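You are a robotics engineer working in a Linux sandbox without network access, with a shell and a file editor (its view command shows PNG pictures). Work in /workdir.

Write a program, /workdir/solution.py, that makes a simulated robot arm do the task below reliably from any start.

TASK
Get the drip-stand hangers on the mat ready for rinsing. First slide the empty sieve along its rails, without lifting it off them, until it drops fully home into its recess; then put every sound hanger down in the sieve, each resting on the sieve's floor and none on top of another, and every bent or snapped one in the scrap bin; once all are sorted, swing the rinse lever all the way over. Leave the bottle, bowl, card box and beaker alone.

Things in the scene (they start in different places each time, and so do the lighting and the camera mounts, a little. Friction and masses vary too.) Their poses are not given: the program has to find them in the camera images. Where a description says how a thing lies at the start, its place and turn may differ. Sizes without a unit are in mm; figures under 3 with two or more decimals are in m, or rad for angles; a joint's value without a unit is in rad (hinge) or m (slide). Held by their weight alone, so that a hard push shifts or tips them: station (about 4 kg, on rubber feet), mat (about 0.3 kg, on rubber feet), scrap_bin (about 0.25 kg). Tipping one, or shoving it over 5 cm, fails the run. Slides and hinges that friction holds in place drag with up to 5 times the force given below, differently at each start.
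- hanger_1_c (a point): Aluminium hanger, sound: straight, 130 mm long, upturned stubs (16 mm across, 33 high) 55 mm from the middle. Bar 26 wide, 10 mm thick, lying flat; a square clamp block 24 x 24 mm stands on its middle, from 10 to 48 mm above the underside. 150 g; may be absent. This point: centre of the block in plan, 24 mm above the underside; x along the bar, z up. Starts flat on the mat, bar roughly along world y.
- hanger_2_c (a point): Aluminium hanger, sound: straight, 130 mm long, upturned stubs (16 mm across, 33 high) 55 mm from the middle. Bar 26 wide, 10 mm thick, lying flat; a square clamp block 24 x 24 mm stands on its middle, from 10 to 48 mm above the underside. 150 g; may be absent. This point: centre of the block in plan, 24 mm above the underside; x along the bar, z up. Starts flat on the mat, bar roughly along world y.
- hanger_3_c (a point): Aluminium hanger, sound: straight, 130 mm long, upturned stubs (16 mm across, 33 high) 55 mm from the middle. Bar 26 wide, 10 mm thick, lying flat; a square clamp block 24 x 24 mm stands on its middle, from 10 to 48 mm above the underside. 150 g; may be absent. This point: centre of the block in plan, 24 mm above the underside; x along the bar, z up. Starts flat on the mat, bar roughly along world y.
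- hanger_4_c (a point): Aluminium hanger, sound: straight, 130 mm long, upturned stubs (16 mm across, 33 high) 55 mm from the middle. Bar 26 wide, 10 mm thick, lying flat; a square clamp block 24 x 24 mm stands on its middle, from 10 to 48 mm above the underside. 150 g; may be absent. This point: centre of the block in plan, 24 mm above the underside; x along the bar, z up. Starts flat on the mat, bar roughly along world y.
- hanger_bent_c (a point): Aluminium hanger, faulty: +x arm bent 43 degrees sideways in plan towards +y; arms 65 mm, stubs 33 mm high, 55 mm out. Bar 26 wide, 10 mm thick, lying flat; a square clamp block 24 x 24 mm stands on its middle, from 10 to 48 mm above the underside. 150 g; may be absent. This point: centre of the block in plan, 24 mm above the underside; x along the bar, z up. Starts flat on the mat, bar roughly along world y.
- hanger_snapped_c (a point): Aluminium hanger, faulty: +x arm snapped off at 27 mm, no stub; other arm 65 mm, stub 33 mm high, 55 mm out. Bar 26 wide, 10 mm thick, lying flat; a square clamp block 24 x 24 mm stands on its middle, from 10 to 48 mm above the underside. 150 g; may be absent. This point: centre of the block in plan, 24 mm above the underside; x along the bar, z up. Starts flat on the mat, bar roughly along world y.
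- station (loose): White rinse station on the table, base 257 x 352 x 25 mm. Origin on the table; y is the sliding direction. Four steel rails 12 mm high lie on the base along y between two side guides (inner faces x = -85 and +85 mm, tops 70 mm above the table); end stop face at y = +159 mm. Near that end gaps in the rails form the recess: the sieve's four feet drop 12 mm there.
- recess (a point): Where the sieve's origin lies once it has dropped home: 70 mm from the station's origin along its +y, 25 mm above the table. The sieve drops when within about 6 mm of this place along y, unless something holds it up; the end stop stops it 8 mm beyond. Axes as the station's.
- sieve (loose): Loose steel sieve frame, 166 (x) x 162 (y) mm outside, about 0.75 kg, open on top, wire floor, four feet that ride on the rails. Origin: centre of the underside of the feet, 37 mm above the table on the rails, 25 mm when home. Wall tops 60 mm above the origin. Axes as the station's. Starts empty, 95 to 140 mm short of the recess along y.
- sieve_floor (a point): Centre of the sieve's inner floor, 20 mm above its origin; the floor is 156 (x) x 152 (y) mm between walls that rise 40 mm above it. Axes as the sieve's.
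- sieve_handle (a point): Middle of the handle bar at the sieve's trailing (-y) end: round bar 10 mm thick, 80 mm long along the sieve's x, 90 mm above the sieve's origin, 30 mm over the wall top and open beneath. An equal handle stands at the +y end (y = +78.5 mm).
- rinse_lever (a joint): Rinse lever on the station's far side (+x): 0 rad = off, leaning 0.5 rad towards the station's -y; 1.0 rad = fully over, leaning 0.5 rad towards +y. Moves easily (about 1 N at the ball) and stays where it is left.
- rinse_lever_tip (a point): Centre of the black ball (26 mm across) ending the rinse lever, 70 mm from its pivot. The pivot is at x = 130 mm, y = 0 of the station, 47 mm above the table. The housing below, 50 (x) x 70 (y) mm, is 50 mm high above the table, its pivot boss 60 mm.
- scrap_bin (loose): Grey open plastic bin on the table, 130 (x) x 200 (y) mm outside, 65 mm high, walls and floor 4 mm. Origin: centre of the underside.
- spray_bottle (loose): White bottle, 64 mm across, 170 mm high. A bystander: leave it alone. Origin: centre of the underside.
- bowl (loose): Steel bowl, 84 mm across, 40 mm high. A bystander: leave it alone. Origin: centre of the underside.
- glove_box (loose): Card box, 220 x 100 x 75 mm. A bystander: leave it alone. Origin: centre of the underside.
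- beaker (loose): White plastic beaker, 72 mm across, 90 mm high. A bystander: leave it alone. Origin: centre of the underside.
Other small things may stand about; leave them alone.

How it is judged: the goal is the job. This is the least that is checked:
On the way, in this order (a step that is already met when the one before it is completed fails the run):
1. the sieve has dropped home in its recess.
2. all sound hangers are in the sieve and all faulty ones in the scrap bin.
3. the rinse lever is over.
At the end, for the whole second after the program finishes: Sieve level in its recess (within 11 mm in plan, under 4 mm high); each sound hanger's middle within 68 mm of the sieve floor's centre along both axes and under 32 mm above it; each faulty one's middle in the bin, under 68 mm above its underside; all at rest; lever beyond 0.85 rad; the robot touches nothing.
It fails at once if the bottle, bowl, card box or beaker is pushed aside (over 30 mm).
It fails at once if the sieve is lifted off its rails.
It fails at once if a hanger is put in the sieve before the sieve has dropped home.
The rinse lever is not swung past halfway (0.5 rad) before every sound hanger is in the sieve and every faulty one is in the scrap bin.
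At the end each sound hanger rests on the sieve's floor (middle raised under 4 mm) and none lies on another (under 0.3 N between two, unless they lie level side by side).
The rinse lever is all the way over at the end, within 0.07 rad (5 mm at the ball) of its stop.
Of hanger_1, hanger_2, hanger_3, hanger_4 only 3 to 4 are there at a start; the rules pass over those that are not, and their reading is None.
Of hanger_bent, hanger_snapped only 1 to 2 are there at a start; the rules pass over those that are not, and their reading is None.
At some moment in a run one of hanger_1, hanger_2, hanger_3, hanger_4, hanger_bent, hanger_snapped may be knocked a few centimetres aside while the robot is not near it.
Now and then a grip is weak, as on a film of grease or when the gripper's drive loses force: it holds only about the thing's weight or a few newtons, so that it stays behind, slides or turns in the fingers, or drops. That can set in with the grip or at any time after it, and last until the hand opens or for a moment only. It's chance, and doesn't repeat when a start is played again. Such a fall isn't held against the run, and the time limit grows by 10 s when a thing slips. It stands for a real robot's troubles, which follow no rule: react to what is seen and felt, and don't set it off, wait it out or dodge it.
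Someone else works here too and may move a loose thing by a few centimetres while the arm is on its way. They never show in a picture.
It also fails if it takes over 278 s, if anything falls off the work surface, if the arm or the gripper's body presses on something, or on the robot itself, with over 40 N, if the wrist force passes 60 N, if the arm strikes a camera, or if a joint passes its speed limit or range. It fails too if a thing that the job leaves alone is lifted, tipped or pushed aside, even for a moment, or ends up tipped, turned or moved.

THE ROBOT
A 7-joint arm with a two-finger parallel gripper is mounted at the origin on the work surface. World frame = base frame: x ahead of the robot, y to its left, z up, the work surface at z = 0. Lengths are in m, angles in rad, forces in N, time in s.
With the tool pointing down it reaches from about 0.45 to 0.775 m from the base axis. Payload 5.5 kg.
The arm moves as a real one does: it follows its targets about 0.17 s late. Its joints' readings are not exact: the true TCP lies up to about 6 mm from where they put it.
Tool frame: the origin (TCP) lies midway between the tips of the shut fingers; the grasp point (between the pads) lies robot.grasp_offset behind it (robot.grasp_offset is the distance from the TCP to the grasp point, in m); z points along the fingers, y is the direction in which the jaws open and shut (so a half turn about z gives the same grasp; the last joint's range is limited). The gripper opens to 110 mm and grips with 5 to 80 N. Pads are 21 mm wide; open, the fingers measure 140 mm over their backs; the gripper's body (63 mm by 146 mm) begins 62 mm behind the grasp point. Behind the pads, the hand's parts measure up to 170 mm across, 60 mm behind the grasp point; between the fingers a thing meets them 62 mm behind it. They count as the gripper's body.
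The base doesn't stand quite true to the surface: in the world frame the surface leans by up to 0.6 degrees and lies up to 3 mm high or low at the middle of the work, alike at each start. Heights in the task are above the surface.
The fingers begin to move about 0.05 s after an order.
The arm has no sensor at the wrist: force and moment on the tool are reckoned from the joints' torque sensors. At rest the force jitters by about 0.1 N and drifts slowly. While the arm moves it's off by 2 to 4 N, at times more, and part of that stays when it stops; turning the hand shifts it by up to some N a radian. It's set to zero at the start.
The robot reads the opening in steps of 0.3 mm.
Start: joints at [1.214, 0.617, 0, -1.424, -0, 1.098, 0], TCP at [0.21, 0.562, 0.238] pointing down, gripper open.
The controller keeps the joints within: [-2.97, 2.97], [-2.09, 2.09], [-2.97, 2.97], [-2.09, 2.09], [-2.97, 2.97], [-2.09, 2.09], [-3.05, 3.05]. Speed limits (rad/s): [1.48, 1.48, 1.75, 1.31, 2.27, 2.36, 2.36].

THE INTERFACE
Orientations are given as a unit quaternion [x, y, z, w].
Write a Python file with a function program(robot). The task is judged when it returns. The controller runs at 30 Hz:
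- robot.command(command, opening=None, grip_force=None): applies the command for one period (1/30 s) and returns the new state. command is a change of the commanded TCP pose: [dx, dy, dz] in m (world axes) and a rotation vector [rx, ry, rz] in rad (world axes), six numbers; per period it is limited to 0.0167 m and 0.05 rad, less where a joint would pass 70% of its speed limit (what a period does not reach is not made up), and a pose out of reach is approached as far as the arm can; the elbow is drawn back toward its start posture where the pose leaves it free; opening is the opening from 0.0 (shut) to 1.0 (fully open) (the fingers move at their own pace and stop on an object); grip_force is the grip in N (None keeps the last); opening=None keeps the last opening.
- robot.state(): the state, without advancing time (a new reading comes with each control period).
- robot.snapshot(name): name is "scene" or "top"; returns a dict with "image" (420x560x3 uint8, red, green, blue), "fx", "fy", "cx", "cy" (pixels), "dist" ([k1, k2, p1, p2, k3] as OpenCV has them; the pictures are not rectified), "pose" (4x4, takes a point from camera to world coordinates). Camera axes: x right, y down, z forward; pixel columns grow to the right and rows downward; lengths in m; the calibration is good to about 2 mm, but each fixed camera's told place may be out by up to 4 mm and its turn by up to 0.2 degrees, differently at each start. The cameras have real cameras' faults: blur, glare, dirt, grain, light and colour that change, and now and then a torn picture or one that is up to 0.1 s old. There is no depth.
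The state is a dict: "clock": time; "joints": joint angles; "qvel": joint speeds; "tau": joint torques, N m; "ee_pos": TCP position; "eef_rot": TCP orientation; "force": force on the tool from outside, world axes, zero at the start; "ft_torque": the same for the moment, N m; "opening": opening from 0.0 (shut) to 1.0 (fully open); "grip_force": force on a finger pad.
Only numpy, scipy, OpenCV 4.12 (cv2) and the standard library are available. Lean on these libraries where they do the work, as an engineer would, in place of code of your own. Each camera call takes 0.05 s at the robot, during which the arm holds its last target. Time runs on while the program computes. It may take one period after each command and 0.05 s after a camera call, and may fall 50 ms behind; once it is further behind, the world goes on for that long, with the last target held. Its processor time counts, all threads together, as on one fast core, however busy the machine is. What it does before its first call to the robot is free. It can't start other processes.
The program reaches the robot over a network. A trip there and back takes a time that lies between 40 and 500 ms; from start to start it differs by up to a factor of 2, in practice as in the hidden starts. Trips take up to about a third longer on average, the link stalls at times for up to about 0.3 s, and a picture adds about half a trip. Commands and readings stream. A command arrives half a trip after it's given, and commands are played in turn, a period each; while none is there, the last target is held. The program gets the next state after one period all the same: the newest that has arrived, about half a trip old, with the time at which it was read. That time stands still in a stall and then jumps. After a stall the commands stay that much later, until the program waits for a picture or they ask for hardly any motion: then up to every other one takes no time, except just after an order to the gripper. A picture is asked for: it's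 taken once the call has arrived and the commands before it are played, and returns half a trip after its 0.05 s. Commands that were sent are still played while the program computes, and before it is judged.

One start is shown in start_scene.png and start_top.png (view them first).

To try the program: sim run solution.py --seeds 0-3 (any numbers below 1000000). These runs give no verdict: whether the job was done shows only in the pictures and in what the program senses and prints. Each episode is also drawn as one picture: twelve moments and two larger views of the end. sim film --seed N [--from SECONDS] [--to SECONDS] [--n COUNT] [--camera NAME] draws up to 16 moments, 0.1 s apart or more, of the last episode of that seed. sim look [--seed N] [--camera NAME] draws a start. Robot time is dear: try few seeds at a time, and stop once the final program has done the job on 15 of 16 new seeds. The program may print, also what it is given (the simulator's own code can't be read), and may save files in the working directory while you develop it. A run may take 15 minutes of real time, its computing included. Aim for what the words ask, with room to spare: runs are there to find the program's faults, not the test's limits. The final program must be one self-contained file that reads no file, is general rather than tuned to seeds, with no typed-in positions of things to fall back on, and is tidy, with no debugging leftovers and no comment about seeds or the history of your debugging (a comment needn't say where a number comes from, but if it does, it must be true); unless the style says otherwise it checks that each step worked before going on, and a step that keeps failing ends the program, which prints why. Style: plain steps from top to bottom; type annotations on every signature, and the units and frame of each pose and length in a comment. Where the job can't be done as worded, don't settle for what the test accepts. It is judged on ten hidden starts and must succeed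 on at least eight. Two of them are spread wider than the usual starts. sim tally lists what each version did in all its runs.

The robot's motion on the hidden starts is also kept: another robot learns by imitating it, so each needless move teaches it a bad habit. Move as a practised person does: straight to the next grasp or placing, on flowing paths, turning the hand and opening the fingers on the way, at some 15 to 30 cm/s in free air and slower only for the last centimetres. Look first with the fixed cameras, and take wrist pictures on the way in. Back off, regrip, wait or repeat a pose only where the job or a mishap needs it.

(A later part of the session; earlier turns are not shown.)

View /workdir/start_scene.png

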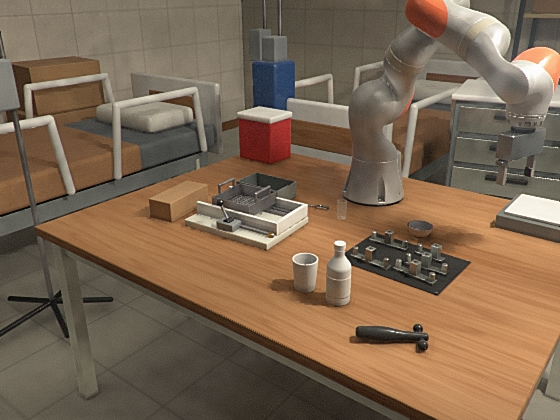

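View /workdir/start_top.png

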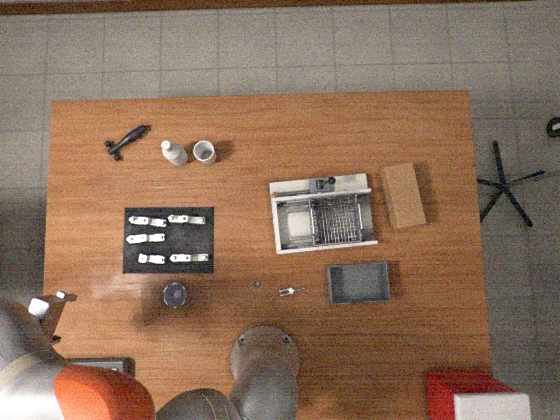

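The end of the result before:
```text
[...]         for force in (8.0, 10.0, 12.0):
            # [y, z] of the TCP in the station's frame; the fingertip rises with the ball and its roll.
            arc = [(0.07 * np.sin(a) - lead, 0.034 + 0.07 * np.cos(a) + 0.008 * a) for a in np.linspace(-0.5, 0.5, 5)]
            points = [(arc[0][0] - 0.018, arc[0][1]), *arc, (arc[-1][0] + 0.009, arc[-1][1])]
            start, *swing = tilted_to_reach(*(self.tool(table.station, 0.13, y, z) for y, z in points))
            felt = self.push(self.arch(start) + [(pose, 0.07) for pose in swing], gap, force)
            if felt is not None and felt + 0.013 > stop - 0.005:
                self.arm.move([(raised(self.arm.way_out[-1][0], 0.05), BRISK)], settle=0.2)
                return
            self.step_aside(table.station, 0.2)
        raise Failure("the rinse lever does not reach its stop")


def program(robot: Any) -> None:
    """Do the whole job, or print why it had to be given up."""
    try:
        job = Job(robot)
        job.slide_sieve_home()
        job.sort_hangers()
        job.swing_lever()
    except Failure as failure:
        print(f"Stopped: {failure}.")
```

```bash
cd /workdir && wc -l solution.py && sed -n 1,520p solution.py
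```

```bash
cd /workdir && sed -n 520,1100p solution.py
```

```text
996 solution.py
"""Slide the sieve home, sort the drip-stand hangers and swing the rinse lever.

Lengths are in m, angles in rad and forces in N unless a comment says otherwise.
A flat pose is [x, y, yaw] in the world frame.
A tool pose is [x, y, z, turn, tilt] in the world frame. At turn 0 the jaws open along world y;
tilt swings the tool about that jaw axis, a positive one moving the wrist along the turned +x.
"""
from collections import deque
from dataclasses import dataclass
from typing import Any, Iterator, Optional

import cv2
import numpy as np
from scipy.ndimage import gaussian_filter1d
from scipy.optimize import minimize
from scipy.spatial.transform import Rotation

cv2.setNumThreads(1)

Array = np.ndarray
Solid = list[Array]  # convex parts, each given by its corners (m, the thing's own frame)
Leg = tuple[Array, float]  # tool pose to go to, and speed on the way there (m/s)


class Failure(Exception):
    """A step kept failing."""


# ------------------------------------------------------------------ shapes

def turned(angle: float) -> Array:
    """Matrix of a turn in the plane."""
    return np.array([[np.cos(angle), -np.sin(angle)], [np.sin(angle), np.cos(angle)]])


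def to_world(frame: Array, points: Any) -> Array:
    """World [x, y] of points given in a flat pose's frame."""
    return np.asarray(points)[..., :2] @ turned(frame[2]).T + frame[:2]


def to_local(frame: Array, points: Array) -> Array:
    """[x, y] in a flat pose's frame of world points."""
    return (points[..., :2] - frame[:2]) @ turned(frame[2])


def nearest_angle(angle: float, near: float, period: float) -> float:
    """The angle, shifted by whole periods to lie nearest to another."""
    return near + (angle - near + period / 2) % period - period / 2


def box(x: tuple[float, float], y: tuple[float, float], z: tuple[float, float]) -> Array:
    """Corners (m) of a box from its extents in mm."""
    return np.array([[a, b, c] for a in x for b in y for c in z]) / 1000


def hanger_arm(degrees: float) -> Solid:
    """One arm with its stub, pointing this way in the hanger's frame."""
    rim = np.arange(8) * np.pi / 4
    stub = np.array([[55 + 8 * np.cos(a), 8 * np.sin(a), z] for a in rim for z in (10, 33)]) / 1000
    swing = Rotation.from_euler("z", degrees, degrees=True)
    return [swing.apply(box((0, 65), (-13, 13), (0, 10))), swing.apply(stub)]


def rolled(solid: Solid, roll: int) -> Solid:
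    """A hanger upright (roll 0) or on its side, block towards roll * y and origin under the block."""
    if roll == 0:
        return solid
    return [np.c_[p[:, 0], roll * (p[:, 2] - SIDE_GRIP), (0.013 - roll * p[:, 1]).clip(0)] for p in solid]


BLOCK_TOP = 0.048  # above a hanger's underside
HALF_BAR = 0.013  # half of a bar's width
UPRIGHT_GRIP = 0.023  # fingertips above the underside of an upright hanger
SIDE_GRIP = 0.029  # pads' centre line from the underside of a hanger that lies on its side
BLOCK = box((-12, 12), (-12, 12), (10, 48))
UPRIGHT = {"sound": [BLOCK, *hanger_arm(180), *hanger_arm(0)],
           "bent": [BLOCK, *hanger_arm(180), *hanger_arm(43)],
           "snapped": [BLOCK, *hanger_arm(180), box((0, 27), (-13, 13), (0, 10))]}
SHAPES = {(kind, roll): rolled(solid, roll) for kind, solid in UPRIGHT.items() for roll in (0, 1, -1)}
STATION = [box((-97, 160), (-176, 176), (0, 25)), box((-97, 97), (159, 171), (25, 70)),
           box((-97, -85), (-171, 171), (25, 70)), box((85, 97), (-171, 171), (25, 70))]
STATION_HOLLOWS = [box((-76, 76), (7, 149), (70, 70)), box((-83, 83), (-176, -10), (50, 50))]  # sieve at home
MAT = [box((-115, 115), (-160, 160), (0, 3))]
BIN = [box((-65, 65), (-100, 100), (0, 65))]
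SIEVE_INSIDE = np.array([0.078, 0.076])  # half sizes, sieve frame
BIN_INSIDE = np.array([0.061, 0.096])  # half sizes, bin frame
SIEVE_HOME = 0.078  # station y of the sieve's centre against the end stop
HANDLE = 0.0785  # from the sieve's centre to either handle, along y
HANDLE_BACK = HANDLE + 0.005  # from the sieve's centre to a handle's outer side
SIEVE_FLOOR, RAIL_TOP, BIN_FLOOR, MAT_TOP = 0.045, 0.037, 0.004, 0.003  # above the table


# ------------------------------------------------------------------ the arm

PERIOD = 1 / 30  # s
SHOULDER = np.array([0.0, 0.0, 0.36])  # world
UPPER_ARM, FOREARM, WRIST_TO_TCP = 0.42, 0.40, 0.284
NEAREST, FARTHEST = 0.422, 0.775  # usable distance from the shoulder to the wrist
STROKE, FINGER = 0.110, 0.015  # full opening, and a finger's thickness
FIRM, LIGHT = 40.0, 6.0  # grips: to carry, and to let the fingers give way on contact
BUMP = 6.0  # rise in upward force that counts as contact
FAST, BRISK, SLOW, CREEP = 0.27, 0.18, 0.08, 0.0045  # m/s
CRUISE = 0.176  # world z of the TCP at which a carried hanger clears the sieve's handles


def attitude(pose: Array) -> Rotation:
    """World orientation of the tool at a tool pose."""
    return Rotation.from_euler("ZY", [pose[3], np.pi + pose[4]])


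def wrist(pose: Array) -> Array:
    """World position of the wrist's centre at one or many tool poses."""
    turn, tilt = pose[..., 3], pose[..., 4]
    back = np.stack([np.sin(tilt) * np.cos(turn), np.sin(tilt) * np.sin(turn), np.cos(tilt)], -1)
    return pose[..., :3] + WRIST_TO_TCP * back


def reach(pose: Array) -> Array:
    """Distance from the shoulder to the wrist at one or many tool poses."""
    return np.linalg.norm(wrist(pose) - SHOULDER, axis=-1)


def overreach(*poses: Array) -> float:
    """How far the worst of these tool poses lies outside the usable reach."""
    distances = reach(np.array(poses))
    return np.abs(distances - distances.clip(NEAREST, FARTHEST)).max()


def tilted_to_reach(*poses: Array) -> list[Array]:
    """The tool poses with the smallest common extra tilt that brings them all within reach."""
    options = [np.array(poses) + [0, 0, 0, 0, tilt] for tilt in sorted(np.arange(-20, 21) * 0.02, key=abs)]
    return list(min(options, key=lambda option: overreach(*option)))


def at_height(pose: Array, z: float) -> Array:
    """The same tool pose at world height z."""
    return np.r_[pose[:2], z, pose[3:]]


def raised(pose: Array, dz: float) -> Array:
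    """The same tool pose, dz higher."""
    return at_height(pose, pose[2] + dz)


def arm_spheres(pose: Array) -> Array:
    """Rows of [x, y, z, radius] (world) that together cover the arm at a tool pose."""
    joint, span = wrist(pose), reach(pose)
    along = (joint - SHOULDER) / span
    up = np.array([0, 0, 1]) - along[2] * along
    run = (span**2 + UPPER_ARM**2 - FOREARM**2) / (2 * span)
    elbow = SHOULDER + run * along + np.sqrt(max(UPPER_ARM**2 - run**2, 0)) * up / np.linalg.norm(up)
    body, jaws = pose[:3] + 0.37 * (joint - pose[:3]), 0.05 * attitude(pose).apply([0, 1, 0])
    links = [([*SHOULDER, 0.09], [*elbow, 0.105]), ([*elbow, 0.085], [*joint, 0.095]),
             ([*joint, 0.075], [*pose[:3], 0.025]), ([*(body - jaws), 0.045], [*(body + jaws), 0.045])]
    return np.vstack([np.linspace(*link, 8) for link in links])


class Arm:
    """Streams smooth paths to the robot, and keeps the commanded tool pose and the newest state."""

    def __init__(self, robot: Any) -> None:
        self.robot = robot
        self.state = robot.state()
        self.rotation = Rotation.from_quat(self.state["eef_rot"])
        jaws = self.rotation.apply([0, 1, 0])
        self.pose = np.r_[self.state["ee_pos"], np.arctan2(-jaws[0], jaws[1]), 0.0]
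        self.lifts = deque([self.state["force"][2]], maxlen=15)  # recent upward forces on the tool
        self.order = (1.0, LIGHT)
        self.way_out: list[Leg] = []  # legs with which the next move must begin

    @property
    def gap(self) -> float:
        """Measured distance between the pads."""
        return self.state["opening"] * STROKE

    @property
    def bumped(self) -> bool:
        """Whether something has just begun to push the tool up."""
        return self.state["force"][2] - np.median(self.lifts) > BUMP

    def set_jaws(self, gap: float, force: float) -> None:
        """Order a gap between the pads and a grip force; they go out with the next commands."""
        self.order = (gap / STROKE, force)

    def step(self, pose: Array) -> None:
        """Command a tool pose for one period."""
        rotation = attitude(pose)
        change = np.r_[pose[:3] - self.pose[:3], (rotation * self.rotation.inv()).as_rotvec()]
        self.state = self.robot.command(change, *self.order)
        self.pose, self.rotation = pose, rotation
        self.lifts.append(self.state["force"][2])

    def wait(self, seconds: float) -> None:
        """Hold the commanded pose."""
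        for _ in range(round(seconds / PERIOD)):
            self.step(self.pose)

    def follow(self, legs: list[Leg], settle: float = 0.0) -> Iterator[None]:
        """Flow through the legs and hold for `settle` s, yielding after each period."""
        points, speeds = [self.pose], []
        for goal, speed in self.way_out + legs:
            points += list(np.linspace(points[-1], goal, 21)[1:])
            speeds += [speed] * 20
        path, self.way_out = np.array(points), []
        # Swing round the base where a straight line would fold the elbow too far.
        offset = wrist(path) - SHOULDER
        least = np.sqrt(((NEAREST - 0.006) ** 2 - offset[:, 2] ** 2).clip(0))
        path[:, :2] += offset[:, :2] * (least / np.hypot(offset[:, 0], offset[:, 1]) - 1).clip(0)[:, None]
        # Time each piece by its speed and by the rates (rad/s) of turn, tilt and elbow.
        bend = np.arccos(((reach(path) ** 2 - UPPER_ARM**2 - FOREARM**2) / (2 * UPPER_ARM * FOREARM)).clip(-1, 1))
        pieces = np.abs(np.diff(path, axis=0))
        durations = np.max([np.linalg.norm(pieces[:, :3], axis=1) / speeds, pieces[:, 3] / 0.9,
                            pieces[:, 4] / 0.6, np.abs(np.diff(bend)) / 0.7], axis=0)
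        times = np.r_[0.0, np.cumsum(durations + 1e-6)]
        # Smoothing over time rounds the corners and eases the start and the stop.
        window = np.hanning(16 if max(speeds) > BRISK else 9)[1:-1]
        ticks = np.arange(2 - len(window), (times[-1] + settle) / PERIOD + len(window)) * PERIOD
        tracks = [np.convolve(np.interp(ticks, times, track), window / window.sum(), "valid") for track in path.T]
        for pose in np.transpose(tracks):
            self.step(pose)
            yield

    def move(self, legs: list[Leg], settle: float = 0.0) -> None:
        """Flow through the legs to their end and hold for `settle` s."""
        for _ in self.follow(legs, settle):
            pass

    def recoil(self) -> None:
        """Take the load off after a contact, by going back to just above where it was felt."""
        goal = at_height(self.pose, self.state["ee_pos"][2] + 0.006)
        for pose in np.linspace(self.pose, goal, 2 + int(abs(goal[2] - self.pose[2]) / 0.005))[1:]:
            self.step(pose)


# ------------------------------------------------------------------ seeing

CELL = 0.0025  # side of a plan's pixel
PLAN_CORNER = np.array([0.1, -0.75])  # world [x, y] of a plan's first pixel
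PLAN_SIZE = (320, 600)  # pixels along world x and y
HOLE_WEIGHT = 0.35  # what the dark hole in a block's top adds to a match


def project(shot: dict, points: Array) -> Array:
    """Pixels at which a camera sees world points."""
    matrix = np.array([[shot["fx"], 0, shot["cx"]], [0, shot["fy"], shot["cy"]], [0, 0, 1]])
    inverse = np.linalg.inv(shot["pose"])
    turn = cv2.Rodrigues(inverse[:3, :3])[0]
    return cv2.projectPoints(points, turn, inverse[:3, 3], matrix, np.asarray(shot["dist"]))[0][:, 0]


def plan_map(shot: dict) -> Array:
    """For each pixel of the plan, the camera pixel that shows that spot of the table."""
    matrix = np.array([[shot["fx"], 0, shot["cx"]], [0, shot["fy"], shot["cy"]], [0, 0, 1]])
    table = np.array([[CELL, 0, PLAN_CORNER[0]], [0, CELL, PLAN_CORNER[1]], [0, 0, 0], [0, 0, 1]])
    rays = (np.linalg.inv(shot["pose"]) @ table)[:3]
    return cv2.initUndistortRectifyMap(matrix, np.asarray(shot["dist"]), np.linalg.inv(rays), np.eye(3),
                                       PLAN_SIZE, cv2.CV_32FC2)[0]


def paint(size: tuple[int, int], parts: list[Array], grow: int = 0) -> Array:
    """Mask (width, height) of the hulls of sets of pixels, grown by some pixels."""
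    mask = np.zeros(size[::-1], np.uint8)
    for part in parts:
        cv2.fillConvexPoly(mask, cv2.convexHull(np.round(part * 16).astype(np.int32)), 1, shift=4)
    return cv2.dilate(mask, square(2 * grow + 1)) > 0


def square(side: int) -> Array:
    """A square kernel."""
    return np.ones((side, side), np.uint8)


def window_of(image: Array, corner: Array, size: Array, zoom: float = 1.0) -> Array:
    """A piece (width, height) of the zoomed image from a corner pixel on; zero beyond the image."""
    return cv2.warpAffine(image, np.array([[zoom, 0, -corner[0]], [0, zoom, -corner[1]]]), tuple(map(int, size)))


class Plan:
    """A top picture laid out on the table, with maps (0 to 1) of the cues that tell things apart."""

    def __init__(self, shot: dict) -> None:
        self.eye = shot["pose"][:3, 3]  # world
        colour = cv2.remap(shot["image"], plan_map(shot), None, cv2.INTER_LINEAR).astype(np.float32)
        soft = cv2.GaussianBlur(colour, (0, 0), 0.8)
        wood = np.median(soft[::6, ::6], axis=(0, 1))
        level = float(wood.mean())
        self.light = cv2.transform(colour, np.full((1, 3), 1 / 3 / level))  # brightness, the wood's being 1
        # The table is orange; everything to be handled is grey.
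        warmth = 2 * (soft[..., 0] - soft[..., 2]) / (soft[..., 0] + wood[0]) * wood[0] / (wood[0] - wood[2])
        self.grey = (1.15 - 1.3 * warmth).clip(0, 1)
        # A hanger is grey, brighter than what it lies on, wider than a wire and narrower than 6 cm.
        shine = cv2.morphologyEx(self.light * ((self.grey - 0.2) / 0.6).clip(0, 1), cv2.MORPH_OPEN, square(3))
        rise = shine - cv2.blur(cv2.morphologyEx(shine, cv2.MORPH_OPEN, square(25)), (5, 5))
        self.metal = (rise / cv2.dilate(cv2.GaussianBlur(rise, (0, 0), 2.0), square(13)).clip(0.4)).clip(0, 1)
        # The hole in its block is a dark dot with brightness all round it.
        ring = np.abs(np.hypot(*np.mgrid[-4:5, -4:5]) - 3.4) < 0.5
        smooth = cv2.GaussianBlur(self.light, (0, 0), 0.6)
        around = cv2.erode(smooth, ring.astype(np.uint8))
        dots = ((around - smooth) / around.clip(0.8) / 0.17).clip(0, 1)
        self.holes = np.sqrt((2.5 * cv2.GaussianBlur(dots, (0, 0), 1.3) - 0.1).clip(0, 1))

    def pixels(self, points: Array, pose: Array, z: float = 0.0) -> Array:
        """Plan pixels of points in the frame of a flat pose that lies at height z."""
        parallax = self.eye[2] / (self.eye[2] - points[:, 2:] - z)
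        return (self.eye[:2] + (to_world(pose, points) - self.eye[:2]) * parallax - PLAN_CORNER) / CELL

    def mask(self, solid: Solid, pose: Array, z: float = 0.0, grow: int = 0) -> Array:
        """Where the plan shows a solid at a flat pose and height z."""
        return paint(PLAN_SIZE, [self.pixels(part, pose, z) for part in solid], grow)

    def hidden_by(self, tool: Array) -> Array:
        """Where the arm covers the plan at a tool pose."""
        mask, spheres = np.zeros(PLAN_SIZE[::-1], np.uint8), arm_spheres(tool)
        for centre, (z, radius) in zip(self.pixels(spheres[:, :3], np.zeros(3)), spheres[:, 2:]):
            size = radius * self.eye[2] / (self.eye[2] - z) / CELL
            cv2.circle(mask, (int(centre[0]), int(centre[1])), int(size), 1, -1)
        return mask > 0

    def stencil(self, solid: Solid, pose: Array, z: float, zoom: float) -> tuple[Array, Array]:
        """A small mask of the solid in the zoomed plan, and the pixel of the mask's corner."""
        parts = [self.pixels(part, pose, z) * zoom for part in solid]
        corner = np.floor(np.vstack(parts).min(axis=0)).astype(int) - 2
        size = np.ceil(np.vstack(parts).max(axis=0)).astype(int) + 3 - corner
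        return paint(tuple(size), [part - corner for part in parts]).astype(np.uint8), corner

    def search(self, cue: Array, solid: Solid, centre: Array, span: float, yaws: Array, z: float = 0.0,
               holes: Optional[Array] = None, zoom: float = 0.5) -> Array:
        """The flat pose within `span` of world `centre` at which the cue best fills the solid's outline."""
        steps = int(span / CELL * zoom)
        cue = cv2.GaussianBlur(cue, (0, 0), 0.4 / zoom)
        far = np.hypot(*np.mgrid[-steps:steps + 1, -steps:steps + 1]) / steps
        bonus = -0.05 * far
        if holes is not None:
            top = self.pixels(np.array([[0, 0, BLOCK_TOP]]), np.r_[centre, 0], z)[0]
            bonus += HOLE_WEIGHT * window_of(cv2.dilate(holes, square(2)), top * zoom - steps, far.shape, zoom)
        found = []
        for yaw in yaws:
            inside, corner = self.stencil(solid, np.r_[centre, yaw], z, zoom)
            outside = cv2.dilate(inside, square(5)) - inside
            template = (inside / inside.sum() - outside / outside.sum()).astype(np.float32)
            piece = window_of(cue, corner - steps, np.add(inside.shape[::-1], 2 * steps), zoom)
            _, score, _, spot = cv2.minMaxLoc(cv2.matchTemplate(piece, template, cv2.TM_CCORR) + bonus)
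            found.append((score, np.r_[centre + (np.array(spot) - steps) * CELL / zoom, yaw]))
        return max(found, key=lambda item: item[0])[1]

    def refine(self, cue: Array, solid: Solid, pose: Array, z: float = 0.0,
               holes: Optional[Array] = None) -> tuple[float, Array]:
        """The nearby flat pose with the sharpest drop of the cue across the outline, after its score."""
        for depth in (2.5, 1.5):  # plan pixels sampled on either side of the outline
            inside, corner = self.stencil(solid, pose, z, 3.0)
            outline = max(cv2.findContours(inside, cv2.RETR_EXTERNAL, cv2.CHAIN_APPROX_NONE)[0], key=len)[:, 0]
            normals = (np.roll(outline, 3, axis=0) - np.roll(outline, -3, axis=0))[:, ::-1] * [1.0, -1.0]
            normals /= np.linalg.norm(normals, axis=1, keepdims=True) + 1e-9
            pivot, top = self.pixels(np.array([[0, 0, 0.01], [0, 0, BLOCK_TOP]]), pose, z)
            probes = np.stack([(outline + corner) / 3 + k * depth * normals - pivot for k in (-1, -0.5, 0.5, 1)])
            probes, radius = probes[:, ::1 + len(outline) // 160], np.abs(probes).max()

            def cost(shift: Array) -> float:
                """Minus the score after a shift [x, y, turn at the rim], in plan pixels."""
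                spots = probes @ turned(shift[2] / radius).T + pivot + shift[:2]
                levels = cv2.remap(cue, spots.astype(np.float32), None, cv2.INTER_LINEAR).mean(axis=1)
                hole = 0.0 if holes is None else cv2.getRectSubPix(holes, (1, 1), tuple(top + shift[:2]))[0, 0]
                return (levels[2:].sum() - levels[:2].sum()) / 2 - HOLE_WEIGHT * hole

            simplex = np.vstack([np.zeros(3), 0.6 * depth * np.eye(3)])
            best = minimize(cost, simplex[0], method="Nelder-Mead",
                            options={"initial_simplex": simplex, "xatol": 0.1, "fatol": 1.0})
            pose = pose + np.r_[best.x[:2] * CELL, best.x[2] / radius]
        return -best.fun, pose

    def locate(self, cue: Array, solid: Solid, name: str) -> Array:
        """Flat pose of a large thing anywhere in the plan."""
        middle = PLAN_CORNER + CELL * np.array(PLAN_SIZE) / 2
        pose = self.search(cue, solid, middle, 0.7, np.radians(np.arange(-40, 41, 8)), zoom=0.25)
        pose = self.search(cue, solid, pose[:2], 0.03, pose[2] + np.radians(np.arange(-6, 7, 2)))
        score, pose = self.refine(self.grey, solid, pose)
        if score < 0.2:
            raise Failure(f"the {name} is not to be found in the top picture")
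        return pose

    def sieve_offset(self, station: Array) -> float:
        """Station y of the sieve's centre on its rails, from the bright lines of its two end walls."""
        ys = np.arange(-0.2, 0.2, 0.001)
        xs = np.r_[-0.075:-0.044:0.002, 0.045:0.076:0.002]
        rims = self.pixels(np.array([[x, y, RAIL_TOP + 0.06] for x in xs for y in ys]), station)
        strip = cv2.remap(self.light, rims.reshape(len(xs), -1, 2).astype(np.float32), None, cv2.INTER_CUBIC)
        ridges = -gaussian_filter1d(strip.mean(axis=0), 3.0, order=2)
        centres = np.arange(-0.078, -0.017, 0.001)
        return centres[np.argmax(np.minimum(np.interp(centres - HANDLE, ys, ridges),
                                            np.interp(centres + HANDLE, ys, ridges)))]


def texture(shot: dict) -> Array:
    """A picture's fine detail, which changes little with light and shade."""
    level = np.log(cv2.cvtColor(shot["image"], cv2.COLOR_RGB2GRAY).astype(np.float32) + 25)
    return cv2.GaussianBlur(level, (0, 0), 1.0) - cv2.GaussianBlur(level, (0, 0), 4.0)


# ------------------------------------------------------------------ what is known of the table

SEEN = 0.38  # least score of a match with a hanger
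SLOT_GAP, LEAST_GAP = 0.007, 0.003  # wanted and least room beside a hanger in the sieve
WALL_GAP = 0.014, 0.008  # the same towards a wall


@dataclass(eq=False)
class Hanger:
    """One hanger, as last seen or put down."""
    kind: str
    pose: Array  # flat pose
    roll: int = 0  # 0 upright, 1 or -1 on its side
    lost: bool = False  # the pose is only a guess, and needs a look
    fallen: bool = False  # it came to rest by itself, and may be leaning or upside down
    doubtful: bool = False  # it touched down early, and has not been seen since
    binned: bool = False
    tries: int = 0  # times it was reached for
    misses: int = 0  # of those, the latest ones in a row that gave no grip
    looks: Optional[tuple[Array, Array]] = None  # its mask in the scene picture, and the texture there

    @property
    def solid(self) -> Solid:
        """Its shape as it lies."""
        return SHAPES[self.kind, self.roll]

    def corners(self, frame: Array) -> Array:
        """Its corners' [x, y] in a flat pose's frame."""
        return to_local(frame, to_world(self.pose, np.vstack(self.solid)))


class Table:
    """Finds the station, mat, bin and hangers in the pictures, and keeps track of them."""

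    def __init__(self, robot: Any) -> None:
        self.robot = robot
        scene = robot.snapshot("scene")
        shots = [robot.snapshot("top") for _ in range(3)]
        plan = self.plan = Plan({**shots[0], "image": np.sort([shot["image"] for shot in shots], axis=0)[1]})
        self.station = plan.locate(plan.grey * (1.75 * plan.light - 0.4).clip(0.3, 1), STATION, "station")
        rest = plan.grey * ~plan.mask(STATION, self.station)
        self.mat = plan.locate(rest, MAT, "mat")
        self.bin = plan.locate(rest * ~plan.mask(MAT, self.mat), BIN, "scrap bin")
        self.sieve_start = plan.sieve_offset(self.station)  # station y
        self.hangers = self.survey()
        self.remember(self.hangers, scene)
        # Whatever else looks like metal (bowl, bottle, small tools) must never be taken for a hanger.
        known = plan.mask(STATION, self.station) | plan.mask(BIN, self.bin, grow=3)
        for hanger in self.hangers:
            known |= plan.mask(hanger.solid, hanger.pose, MAT_TOP, grow=4)
        self.clutter = plan.metal * ~known

    @property
    def sieve(self) -> Array:
        """Flat pose of the sieve at home."""
        return np.r_[to_world(self.station, [0, SIEVE_HOME]), self.station[2]]

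    def in_sieve(self, pose: Array) -> bool:
        """Whether a world point lies over the sieve's floor."""
        return bool(np.all(np.abs(to_local(self.sieve, pose)) < SIEVE_INSIDE))

    def off_station(self, pose: Array) -> float:
        """How far a world point lies outside the station's base in plan; negative inside."""
        local, base = to_local(self.station, pose), STATION[0][:, :2]
        return np.max([base.min(axis=0) - local, local - base.max(axis=0)])

    def wall_distance(self, point: Array) -> float:
        """Distance in plan from a world point to the nearest wall of the sieve, the station or the bin."""
        if self.in_sieve(point):
            return (SIEVE_INSIDE - np.abs(to_local(self.sieve, point))).min()
        return min(abs(self.off_station(point)), abs((np.abs(to_local(self.bin, point)) - BIN_INSIDE - 0.004).max()))

    def floor(self, pose: Array) -> float:
        """Height of what a hanger would lie on at a world point."""
        if self.off_station(pose) < 0:
            return SIEVE_FLOOR if self.in_sieve(pose) else RAIL_TOP
        return MAT_TOP

    def match(self, cue: Array, holes: Array, kind: str, roll: int, centre: Array, span: float,
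              yaws: Array) -> tuple[float, Hanger]:
        """The best match with a hanger of this kind and roll within `span` of world `centre`, after its score."""
        plan, solid, z = self.plan, SHAPES[kind, roll], self.floor(centre)
        dots = holes if roll == 0 else None
        pose = plan.search(cue, solid, centre[:2], span, yaws, z, dots)
        floor = self.floor(pose)
        pose[:2] += (plan.eye[:2] - pose[:2]) * (floor - z) / plan.eye[2]
        score, pose = plan.refine(cue, solid, pose, floor, dots)
        return score, Hanger(kind, pose, roll)

    def survey(self) -> list[Hanger]:
        """All hangers on the mat, the best match first."""
        plan, hangers = self.plan, []
        free = plan.mask(MAT, self.mat, grow=1)
        left = {"sound": 4, "bent": 1, "snapped": 1}
        along_y = np.radians(np.arange(45, 136, 10))
        while any(left.values()):
            matches = [self.match(plan.metal * free, plan.holes * free, kind, 0, self.mat, 0.17,
                                  along_y if kind == "sound" else np.r_[along_y, -along_y])
                       for kind in left if left[kind]]
            # A snapped hanger's outline also fits part of a whole one, so it must fit better to win.
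            score, hanger = max(matches, key=lambda item: item[0] - 0.08 * (item[1].kind == "snapped"))
            if score < SEEN + 0.1:
                break
            if np.all(np.abs(to_local(self.mat, hanger.pose)) < MAT[0][-1, :2] - 0.02):  # else glare at the edge
                hangers.append(hanger)
                left[hanger.kind] -= 1
            free &= ~plan.mask(hanger.solid, hanger.pose, MAT_TOP, grow=1)
        if left["sound"] > 1 or left["bent"] + left["snapped"] > 1:
            raise Failure(f"too few hangers are seen on the mat: {[hanger.kind for hanger in hangers]}")
        return hangers

    def remember(self, seen: list[Hanger], scene: dict) -> None:
        """Keep how these hangers look in a scene picture, where no other hanger stands in front of them."""
        detail, eye = texture(scene), scene["pose"][:2, 3]
        taken = np.zeros(detail.shape, bool)
        for hanger in sorted(self.hangers, key=lambda each: np.linalg.norm(each.pose[:2] - eye)):
            parts = [np.c_[to_world(hanger.pose, part), part[:, 2] + self.floor(hanger.pose)] for part in hanger.solid]
            own = paint(detail.shape[::-1], [project(scene, part) for part in parts], grow=1) & ~taken
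            taken |= own
            if hanger in seen:
                hanger.looks = (own, detail[own])
```

```text

    def unmoved(self, hanger: Hanger) -> bool:
        """Whether the scene camera still shows the hanger as it did; a doubt gets a second picture."""
        own, before = hanger.looks
        return own.sum() < 40 or any(np.corrcoef(before, texture(self.robot.snapshot("scene"))[own])[0, 1] > 0.73
                                     for _ in range(2))

    def track_frame(self, solid: Solid, pose: Array, hidden: Array) -> Array:
        """New flat pose of the station or the bin; the old one if it is hidden or has not moved."""
        plan = self.plan
        if hidden[plan.mask(solid, pose, grow=6)].mean() > 0.1:
            return pose
        cue = plan.grey * ~hidden
        guess = plan.search(cue, solid, pose[:2], 0.06, pose[2] + np.radians(np.arange(-12, 13, 6)))
        score, new = plan.refine(cue, solid, guess)
        return new if score > 0.25 and np.linalg.norm(new[:2] - pose[:2]) > 0.003 else pose

    def track_hangers(self, hangers: list[Hanger], hidden: Array) -> list[Hanger]:
        """Match these hangers anew, marking those that are missing as lost; gives the ones seen."""
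        plan, seen = self.plan, []
        free = ~hidden & (~plan.mask(STATION, self.station, grow=1) | plan.mask(STATION_HOLLOWS, self.station))
        metal = plan.metal * (1 - self.clutter)

        def covered(hanger: Hanger) -> bool:
            """Whether the arm is in the way of the top camera."""
            return hidden[plan.mask(hanger.solid, hanger.pose, self.floor(hanger.pose))].mean() > 0.05

        for hanger in sorted(hangers, key=lambda each: each.lost):
            if covered(hanger):
                continue
            cue, holes = metal * free, plan.holes * free
            score, new = self.match(cue, holes, hanger.kind, hanger.roll, hanger.pose, 0.02,
                                    hanger.pose[2] + np.radians([-8, 0, 8]))
            stayed = not hanger.lost and np.linalg.norm(new.pose[:2] - hanger.pose[:2]) < 0.007
            score += 0.12 * stayed
            if not stayed or score < SEEN + 0.25:
                # It may have moved: leave the other hangers out, and search all round.
                others = np.zeros_like(free)
                for other in self.hangers:
                    if other is not hanger and other not in seen and not other.lost and not other.binned:
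                        others |= plan.mask(other.solid, other.pose, self.floor(other.pose))
                rolls = (0, 1, -1) if hanger.lost else (hanger.roll,)
                tries = [self.match(cue * ~others, holes * ~others, hanger.kind, roll, hanger.pose,
                                    0.2 if hanger.lost else 0.13, np.radians(np.arange(0, 360, 12)))
                         for roll in rolls if (hanger.kind, roll) != ("sound", -1)]
                # One on its side shows no hole to earn it score, which is made up for in choosing.
                score, new = max([(score, new), *tries], key=lambda item: item[0] + 0.13 * abs(item[1].roll))
            hanger.lost = score < SEEN or covered(new)
            if not hanger.lost:
                hanger.pose, hanger.roll, hanger.doubtful = new.pose, new.roll, False
                hanger.fallen = hanger.fallen and not self.lies_flat(hanger, score)
                free &= ~plan.mask(hanger.solid, hanger.pose, self.floor(hanger.pose))
                seen.append(hanger)
        return seen

    def look(self, tool: Array, held: Optional[Hanger] = None) -> None:
        """Update all that the arm, at this tool pose, leaves in view; with a hanger in hand, only where it can go."""
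        scene = None if held else self.robot.snapshot("scene")
        wanted = [hanger for hanger in self.hangers if hanger is not held and not hanger.binned
                  and (held is None or self.in_sieve(hanger.pose))]
        for _ in range(2):  # a picture may be torn or washed out, so a change is confirmed by a second one
            before = np.array([self.station] + [hanger.pose for hanger in wanted])
            self.plan = Plan(self.robot.snapshot("top"))
            hidden = self.plan.hidden_by(tool)
            self.station = self.track_frame(STATION, self.station, hidden)
            if any(hanger.kind != "sound" and not hanger.binned for hanger in self.hangers):
                self.bin = self.track_frame(BIN, self.bin, hidden)
            seen = self.track_hangers(wanted, hidden)
            shifts = np.abs([self.station] + [hanger.pose for hanger in wanted] - before)[:, :2]
            if shifts.max() < 0.007 and not any(hanger.lost for hanger in wanted):
                break
        for hanger in seen:
            hanger.binned = hanger.kind != "sound" and self.is_sorted(hanger)
        if scene:
            self.remember(seen, scene)

    def lies_free(self, hanger: Hanger, others: list[Hanger]) -> bool:
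        """Whether a hanger's outline crosses neither a wall nor one of these others."""
        def core(thing: Hanger) -> Array:
            """Its outline in plan (mm, world), a little shrunk."""
            corners = to_world(thing.pose, np.vstack(thing.solid) * [0.95, 0.78, 1])
            return cv2.convexHull(corners.astype(np.float32) * 1000)

        if any(cv2.intersectConvexConvex(core(hanger), core(other))[0] > 0 for other in others):
            return False
        if self.in_sieve(hanger.pose):
            return bool(np.all(np.abs(hanger.corners(self.sieve)) < SIEVE_INSIDE + 0.006))
        corners = hanger.corners(np.zeros(3))
        return min(map(self.off_station, corners)) > 0 and min(map(self.wall_distance, corners)) > 0.008

    def lies_flat(self, hanger: Hanger, score: float) -> bool:
        """Whether a hanger just matched with this score is surely flat on its underside or its side."""
        top = self.plan.pixels(np.array([[0, 0, BLOCK_TOP]]), hanger.pose, self.floor(hanger.pose))[0]
        clear = score > 0.5 and (hanger.roll != 0 or cv2.getRectSubPix(self.plan.holes, (3, 3), tuple(top)).max() > 0.5)
        return clear and self.lies_free(hanger, [each for each in self.hangers if each is not hanger and not each.lost])

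    def is_sorted(self, hanger: Hanger) -> bool:
        """Whether a hanger lies in the bin, or squarely on the sieve's floor clear of those put there before it."""
        if hanger.binned or hanger.lost:
            return hanger.binned
        if hanger.kind != "sound":
            return bool(np.all(np.abs(hanger.corners(self.bin)) < BIN_INSIDE + 0.005))
        askew = abs(nearest_angle(hanger.pose[2] - self.station[2] - np.pi / 2, 0, np.pi))
        return (self.in_sieve(hanger.pose) and hanger.roll == 0 and not hanger.fallen and askew < 0.4
                and self.lies_free(hanger, self.hangers[:self.hangers.index(hanger)]))

    def slot(self, hanger: Hanger) -> Optional[float]:
        """Sieve x at which this hanger can lie, as far along +x as there is room; None if there is none."""
        spans = sorted(((xs.max(), xs.min()) for xs in
                        (other.corners(self.sieve)[:, 0] for other in self.hangers
                         if other is not hanger and self.in_sieve(other.pose))), reverse=True)
        rooms = []
        for gap, wall in zip((SLOT_GAP, LEAST_GAP), WALL_GAP):
            highs = np.minimum.accumulate([SIEVE_INSIDE[0] - wall] + [low - gap for _, low in spans])
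            lows = np.array([high + gap for high, _ in spans] + [wall - SIEVE_INSIDE[0]])
            rooms.append((highs - HALF_BAR, lows + HALF_BAR))
        for high, low, tight_high, tight_low in zip(*rooms[0], *rooms[1]):
            if tight_high >= tight_low:
                return high if high >= low else np.clip((high + low) / 2, tight_low, tight_high)
        return None

    def clear_spot(self, hanger: Hanger) -> Array:
        """World [x, y] on the mat that is well away from the other hangers, and near its middle if it can be."""
        spots = to_world(self.mat, [[x, y] for x in (0, -0.035, 0.035, -0.07, 0.07) for y in (0, 0.08, -0.08)])
        others = np.vstack([other.corners(np.zeros(3)) for other in self.hangers if other is not hanger])
        return max(spots, key=lambda spot: min(np.linalg.norm((others - spot) / [0.5, 1], axis=1).min(), 0.2))


# ------------------------------------------------------------------ the job

STRADDLE = 0.044  # gap that puts each finger midway between a hanger's block and its stubs
EMPTY = 0.014  # below this gap the fingers hold no block or bar


class Job:
    """The steps of the work."""

    def __init__(self, robot: Any) -> None:
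        self.arm = Arm(robot)
        for tries_left in (2, 1, 0):
            try:
                self.table = Table(robot)
                break
            except Failure:
                if not tries_left:
                    raise
        self.bias = np.zeros(2)  # world [x, y]: where the arm feels a thing, less where the camera sees it
        self.drift = 0.0  # sieve x: where hangers from outside land, less where the tool was aimed
        self.last_aim: Optional[tuple[Hanger, float]] = None  # the last of those hangers, and the sieve x aimed at

    def tool(self, frame: Array, x: float, y: float, z: float, turn: float = 0.0) -> Array:
        """Tool pose at [x, y] and `turn` in a flat pose's frame, at world height z."""
        return np.r_[to_world(frame, [x, y]) + self.bias, z, frame[2] + turn, 0.0]

    def arch(self, goal: Array, top: float = CRUISE) -> list[Leg]:
        """Legs up, across at world height `top` and down to a tool pose; away from the station corners are cut."""
        start = self.arm.way_out[-1][0] if self.arm.way_out else self.arm.pose
        length = np.linalg.norm(goal[:2] - start[:2]) + 1e-9
        heading = np.r_[goal[:2] - start[:2], 0, 0, 0] / length
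        first, last = (np.clip(self.table.off_station(end) - 0.1, 0, min(0.1, length / 3)) for end in (start, goal))
        top = max(top, goal[2])
        legs = [(at_height(start, max(start[2], 0.115)), BRISK),
                (at_height(start + first * heading, max(top, start[2])), FAST)]
        if last > 0:
            return legs + [(at_height(goal - last * heading, top), FAST),
                           (at_height(goal, max(goal[2], 0.115)), FAST), (goal, BRISK)]
        # By the station, brake before turning down, so that the lagging arm comes straight in past the handles.
        return legs + [(at_height(goal - min(0.022, length) * heading, top), FAST),
                       (at_height(goal, top), 0.12), (goal, 0.15)]

    def step_aside(self, spot: Array, span: float, held: Optional[Hanger] = None) -> None:
        """Swing the arm as little as it takes to bare the table within `span` of a world point, and look."""
        plan, pose = self.table.plan, self.arm.pose
        area = plan.mask([box((-1000, 1000), (-1000, 1000), (0, 0)) * span], np.r_[spot[:2], 0], 0.04)
        bearings = sorted(np.arange(-0.9, 1.35, 0.1), key=lambda a: abs(a - np.arctan2(pose[1], pose[0])))
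        posts = [np.array([0.5 * np.cos(a), 0.5 * np.sin(a), 0.2, np.clip(pose[3], a - 1.5, a + 1.5),
                           pose[4] if held else 0.0]) for a in bearings]
        post = min(posts, key=lambda each: (plan.hidden_by(each) & area).sum())
        self.arm.move(self.arch(post), settle=0.15)
        self.table.look(post, held)

    def push(self, path: list[Leg], gap: float, force: float) -> Optional[float]:
        """Push along the station's +y with the back of an open finger, until a stop presses the finger in.

        Gives the station y of the finger's back at the stop, or None if none was felt.
        """
        arm = self.arm
        arm.set_jaws(gap, force)
        arm.move(path, settle=0.3)
        back = to_local(self.table.station, arm.state["ee_pos"][:2] - self.bias)[1] + arm.gap / 2 + FINGER
        pressed = gap - arm.gap
        away = np.r_[turned(self.table.station[2]) @ [0, -pressed / 2 - 0.014], 0, 0, 0]
        arm.way_out = [(arm.pose + away, 0.12)]
        return back if pressed > 0.003 else None

    def slide_sieve_home(self) -> None:
        """Push the trailing handle until the sieve has dropped into the recess and meets the end stop."""
        table, gap = self.table, 0.05
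        lead, stop = gap / 2 + FINGER, SIEVE_HOME - HANDLE_BACK
        for force in (5.0, 8.0, 10.0):
            start, near, end = tilted_to_reach(*(self.tool(table.station, 0, y - lead, 0.103) for y in
                                                 (table.sieve_start - HANDLE_BACK - 0.028, stop - 0.02, stop + 0.009)))
            felt = self.push(self.arch(start) + [(near, 0.11), (end, 0.06)], gap, force)
            if felt is not None and abs(felt - stop) < 0.012:
                self.bias = turned(table.station[2]) @ [0, felt - stop]
                return
            self.step_aside(table.station, 0.2)
        raise Failure("the sieve does not reach the end stop")

    def grasp_pose(self, hanger: Hanger, across: bool) -> Array:
        """Tool pose that grips a hanger's block, with the jaws along its bar or across it."""
        table, pose = self.table, hanger.pose
        # Beside a wall, grip a little off centre; beyond the mat's far row, lean away from what may stand there.
        side = max((0, 0.003, -0.003, 0.006, -0.006, 0.009, -0.009),
                   key=lambda y: min(table.wall_distance(to_world(pose, [0, y])), 0.024))
        height = table.floor(pose) + (0.008 if hanger.roll else UPRIGHT_GRIP)
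        grasp = self.tool(pose, 0, side, height, 0.0 if across else -np.pi / 2)
        bearing = np.arctan2(grasp[1], grasp[0])
        if hanger.roll and hanger.kind == "sound" and not across:  # the block must point to the tool's turned -x
            grasp[3] = np.clip(nearest_angle(grasp[3], bearing, 2 * np.pi), bearing - 2.9, bearing + 2.9)
        else:
            grasp[3] = nearest_angle(grasp[3], bearing / 2, np.pi)
        if table.off_station(pose) > 0.05 and to_local(table.mat, pose)[0] > 0.09:
            grasp[4] = -0.16 * np.cos(grasp[3])
        return grasp

    def destination(self, hanger: Hanger, grasp: Array, square_grip: bool) -> tuple[str, Array]:
        """Where a hanger held at this grasp goes next, and the tool pose there."""
        table, height = self.table, grasp[2] - self.table.floor(hanger.pose)
        yaw = hanger.pose[2] - grasp[3]  # of the bar, from the tool's turn
        if hanger.kind != "sound":
            turn = nearest_angle(np.pi / 2 - yaw, 0, np.pi)
            bend = np.sin(turn + yaw) if hanger.kind == "bent" else 0.0  # 1 when the bent arm points to the bin's -x
            x = 0.025 * bend + 0.008 if hanger.kind == "bent" else -0.03
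            return "bin", tilted_to_reach(self.tool(table.bin, x, -0.015 * bend, BIN_FLOOR + height + 0.003, turn))[0]
        if square_grip and hanger.roll == 0 and table.slot(hanger) is not None:
            off_centre = to_local(np.r_[grasp[:2] - self.bias, grasp[3]], hanger.pose)[0]
            x = table.slot(hanger) - off_centre - (0.0 if table.in_sieve(hanger.pose) else self.drift)
            name, pose = "sieve", self.tool(table.sieve, x, 0, SIEVE_FLOOR + height)
        else:
            turn = np.pi / 2 if square_grip and hanger.roll else nearest_angle(np.pi / 2 - yaw, 0.3, np.pi)
            name, pose = "mat", self.tool(np.r_[table.clear_spot(hanger), 0], 0, 0, MAT_TOP + height, turn)
        return name, np.r_[pose[:4], grasp[4]]

    def reach_for(self, hanger: Hanger, grasp: Array, gap: float) -> bool:
        """Bring the open fingers round a hanger's block; False if it has moved or something is in the way."""
        arm, table = self.arm, self.table
        wary = hanger.fallen or table.in_sieve(hanger.pose)
        hover = at_height(grasp, table.floor(hanger.pose) + (0.095 if hanger.fallen else 0.058 if wary else 0.073))
        if np.linalg.norm(arm.pose[:2] - grasp[:2]) < 0.01 and abs(arm.pose[3] - grasp[3]) < 0.1:
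            arm.set_jaws(gap, LIGHT)
            arm.move([(hover, SLOW)], settle=0.2)
        else:
            for _ in arm.follow(self.arch(hover)):
                if arm.pose[2] > 0.15:
                    arm.set_jaws(gap, LIGHT)
        if not wary and not table.unmoved(hanger):
            return False
        # The arm is stiff and its readings are late: where the fingers may meet something, they must creep.
        for _ in arm.follow([(grasp, CREEP if wary else SLOW)], settle=0.22):
            if arm.bumped or arm.state["grip_force"] > 1.0:
                short = arm.state["ee_pos"][2] - grasp[2]
                arm.recoil()
                return short < 0.012
        return True

    def grip(self, hanger: Hanger) -> bool:
        """Close on a hanger, looking meanwhile at where it will go; a grip that feels weak is taken again."""
        arm = self.arm
        arm.set_jaws(0, FIRM)
        arm.wait(0.1)
        self.table.look(arm.pose, hanger)
        if self.last_aim:
            miss = to_local(self.table.sieve, self.last_aim[0].pose)[0] - self.last_aim[1]
            self.drift = miss if abs(miss) < 0.007 else self.drift
        arm.wait(0.1)
        if arm.gap > EMPTY and arm.state["grip_force"] < 0.7 * FIRM:
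            arm.wait(0.2)
        if arm.gap > EMPTY and arm.state["grip_force"] < 0.7 * FIRM:
            arm.set_jaws(arm.gap + 0.015, LIGHT)
            arm.wait(0.3)
            arm.set_jaws(0, FIRM)
            arm.wait(0.5)
        return arm.gap > EMPTY

    def let_go(self) -> None:
        """Open the fingers just clear of what they hold."""
        self.arm.set_jaws(max(self.arm.gap + 0.016, 0.04), LIGHT)
        self.arm.wait(0.1)

    def set_down(self, way: list[Leg], place: Array, feel_from: float) -> Optional[float]:
        """Carry the held hanger along a way and lower it to a tool pose, lightly over the last `feel_from`.

        Gives how much too early it touched down, or None if it was lost.
        """
        arm = self.arm
        legs = way + [(raised(place, 0.014), 0.07), (raised(place, -0.003), 0.04)]
        lowering, width = False, arm.gap
        for _ in arm.follow(legs, settle=0.3):
            if arm.state["grip_force"] < 0.1 or arm.gap < EMPTY:
                arm.set_jaws(max(STRADDLE, width + 0.02), LIGHT)
                if lowering:
                    arm.recoil()
                return None
            if not lowering and np.linalg.norm(arm.pose[:2] - place[:2]) < 0.003 and arm.pose[2] < place[2] + feel_from:
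                lowering = True
                if arm.state["grip_force"] > 0.9 * FIRM:  # a weak grip gives way as it is
                    arm.set_jaws(0, LIGHT)
            if lowering and arm.bumped:
                break
        return arm.state["ee_pos"][2] - place[2]

    def carry(self, hanger: Hanger, grasp: Array, square_grip: bool) -> str:
        """Take the held hanger to its destination and let go; gives where it lies, or "lost"."""
        arm, table = self.arm, self.table
        if table.in_sieve(hanger.pose):  # come up midway between the handles, which overhang the floor
            middle = self.tool(table.sieve, to_local(table.sieve, grasp[:2] - self.bias)[0], 0, grasp[2] + 0.025)
            arm.way_out = [(raised(grasp, 0.008), 0.05), (np.r_[middle[:3], grasp[3:]], 0.05)]
        for _ in range(3):
            name, place = self.destination(hanger, grasp, square_grip)
            feel_from = 0.055 if name == "sieve" else 0.075 + 0.03 * hanger.fallen
            way = self.arch(raised(place, feel_from), CRUISE + 0.04 * hanger.fallen)
            early = self.set_down(way, place, feel_from + 0.005)
            if early is None:
                return "lost"
            if early < (0.022 if name == "sieve" else 0.036) or name == "mat":
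                self.let_go()
                spot = place[:2] - self.bias
                self.last_aim = None
                if name == "sieve":
                    x = to_local(table.sieve, spot)[0]
                    self.last_aim = None if table.in_sieve(hanger.pose) or hanger.fallen else (hanger, x)
                    spot = to_world(table.sieve, [table.slot(hanger), 0])
                hanger.pose = np.r_[spot, hanger.pose[2] + place[3] - grasp[3]]
                hanger.binned, hanger.fallen = name == "bin", hanger.fallen and name == "mat"
                hanger.doubtful = name == "sieve" and early > 0.007
                return name
            arm.recoil()
            arm.set_jaws(0, FIRM)
            self.step_aside(place, 0.12, hanger)
        raise Failure(f"something is in the way of the {hanger.kind} hanger in the {name}")

    def stand_up(self) -> None:
        """Right the hanger between the open fingers, which lies on its side with its block towards turned -x."""
        arm = self.arm
        start = np.r_[arm.pose[:2], MAT_TOP + 0.012, arm.pose[3], -0.62]
        end = np.r_[start[:2], MAT_TOP + SIDE_GRIP, start[3], 0.86]
        arm.move([(raised(arm.pose, 0.015), SLOW), (raised(start, 0.006), SLOW)])
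        for _ in arm.follow([(start, CREEP)], settle=0.15):
            if arm.bumped:
                arm.recoil()
                break
        arm.set_jaws(0, FIRM)
        arm.wait(0.5)
        arm.move([(raised(start, 0.04), SLOW), (raised(end, 0.03), SLOW)])
        self.set_down([], end, 0.03)
        self.let_go()
        arm.wait(0.3)
        arm.way_out = [(np.r_[end[:2], 0.1, end[3], 0.5], BRISK)]

    def tip_over(self) -> None:
        """Topple the upside-down hanger between the open fingers on to its side, by a push at its bar."""
        arm = self.arm
        start, across = at_height(arm.pose, MAT_TOP + 0.036), turned(arm.pose[3]) @ [0, 0.055]
        arm.set_jaws(0.07, FIRM)
        arm.move([(start, SLOW), (start + np.r_[across * np.sign(-across[0]), 0, 0, 0], SLOW)])

    def next_hanger(self) -> Optional[Hanger]:
        """The hanger to move next, or None when all are sorted."""
        table = self.table
        waiting = [hanger for hanger in table.hangers if not table.is_sorted(hanger)]
        # Strays in the sieve first, then the faulty, then the sound from far to near; tumbled ones need an empty mat.
        hanger = min(waiting, default=None, key=lambda each: (
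            not table.in_sieve(each.pose), each.kind == "sound", each.roll != 0, -each.pose[0]))
        if hanger is None or hanger.kind != "sound" or table.in_sieve(hanger.pose) or table.slot(hanger) is not None:
            return hanger
        # No gap in the sieve is wide enough: close up the hangers in it.
        inside = [(to_local(table.sieve, each.pose)[0], each) for each in table.hangers if table.in_sieve(each.pose)]
        for x, each in sorted(inside, key=lambda item: -item[0]):
            slot, low = table.slot(each), each.corners(table.sieve)[:, 0].min()
            if slot is not None and slot - HALF_BAR > low + 0.003:
                return each
        raise Failure("no room can be made in the sieve")

    def move_hanger(self, hanger: Hanger) -> None:
        """Try once to take a hanger to where it belongs; a mishap leaves it marked as lost."""
        arm, table = self.arm, self.table
        hanger.tries += 1
        hanger.misses += 1
        if hanger.tries > 9 or hanger.misses > 5:
            raise Failure(f"a {hanger.kind} hanger cannot be moved to its place")
        # The jaws go along the bar, which leaves room beside it; a fallen one is tried both ways in turn.
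        along = tilted_to_reach(self.grasp_pose(hanger, False))[0]
        across = overreach(along) > 0.005 or (hanger.fallen and hanger.misses % 2 != table.in_sieve(hanger.pose))
        grasp = self.grasp_pose(hanger, across)
        name, place = self.destination(hanger, grasp, not across)
        grasp = (tilted_to_reach(grasp) if name == "bin" else tilted_to_reach(grasp, place))[0]  # keeps it level
        if not self.reach_for(hanger, grasp, 0.07 if across else STRADDLE):
            hanger.lost = True
            return
        gripped = self.grip(hanger)
        square_grip = not across and abs(arm.gap - 0.024) < 0.002
        if not gripped or not (square_grip or across or hanger.fallen):
            self.let_go()
            hanger.lost = True
            return
        hanger.misses = 0
        name, place = self.destination(hanger, arm.pose, square_grip)
        crowded = name == "mat" and square_grip and hanger.roll == 0 and not table.in_sieve(hanger.pose)
        if crowded or overreach(place) > 0.005 or any(each.lost for each in table.hangers):
            self.let_go()  # the look has shown a change that must be dealt with first
            return
        table.hangers.sort(key=lambda each: each is hanger)
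        grasp, width = arm.pose, arm.gap
        name = self.carry(hanger, grasp, square_grip)
        if name == "lost":
            spot = arm.state["ee_pos"]
            if spot[2] > grasp[2] + 0.04 or np.linalg.norm(spot[:2] - grasp[:2]) > 0.005:  # else it stayed behind
                hanger.pose[:2], hanger.lost, hanger.fallen = spot[:2], True, True
        elif name == "mat":
            near = [each for each in table.hangers if np.linalg.norm(each.pose[:2] - hanger.pose[:2]) < 0.17]
            if square_grip and hanger.roll and len(near) == 1:
                self.stand_up()
            elif across and abs(width - 2 * HALF_BAR) < 0.001:  # the bar is on top
                self.tip_over()
                hanger.fallen = True
            elif across and abs(width - 0.024) < 0.001:  # the block is on top
                hanger.fallen = False
            hanger.lost = True
        elif self.next_hanger() is not None:
            table.look(arm.pose)

    def sort_hangers(self) -> None:
        """Move hangers until every one is known to be in its place."""
        table = self.table
        while True:
            for widen in (0.0, 0.04, 0.08, 0.12):
                missing = next((hanger for hanger in table.hangers if hanger.lost), None)
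                if missing is None:
                    break
                self.step_aside(missing.pose, widen + (0.19 if missing.fallen else 0.11))
            else:
                raise Failure("a hanger is nowhere to be seen")
            hanger, doubtful = self.next_hanger(), [each for each in table.hangers if each.doubtful]
            if hanger is not None:
                self.move_hanger(hanger)
            elif doubtful:
                doubtful[0].lost = True
            else:
                return

    def swing_lever(self) -> None:
        """Push the lever's ball along its arc until the stop is felt."""
        table, gap = self.table, 0.04
        lead, stop = gap / 2 + FINGER + 0.013, 0.07 * np.sin(0.5)  # TCP behind the ball's centre; the ball's last y
        for force in (8.0, 10.0, 12.0):
            # [y, z] of the TCP in the station's frame; the fingertip rises with the ball and its roll.
            arc = [(0.07 * np.sin(a) - lead, 0.034 + 0.07 * np.cos(a) + 0.008 * a) for a in np.linspace(-0.5, 0.5, 5)]
            points = [(arc[0][0] - 0.018, arc[0][1]), *arc, (arc[-1][0] + 0.009, arc[-1][1])]
            start, *swing = tilted_to_reach(*(self.tool(table.station, 0.13, y, z) for y, z in points))
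            felt = self.push(self.arch(start) + [(pose, 0.07) for pose in swing], gap, force)
            if felt is not None and felt + 0.013 > stop - 0.005:
                self.arm.move([(raised(self.arm.way_out[-1][0], 0.05), BRISK)], settle=0.2)
                return
            self.step_aside(table.station, 0.2)
        raise Failure("the rinse lever does not reach its stop")


def program(robot: Any) -> None:
    """Do the whole job, or print why it had to be given up."""
    try:
        job = Job(robot)
        job.slide_sieve_home()
        job.sort_hangers()
        job.swing_lever()
    except Failure as failure:
        print(f"Stopped: {failure}.")
```

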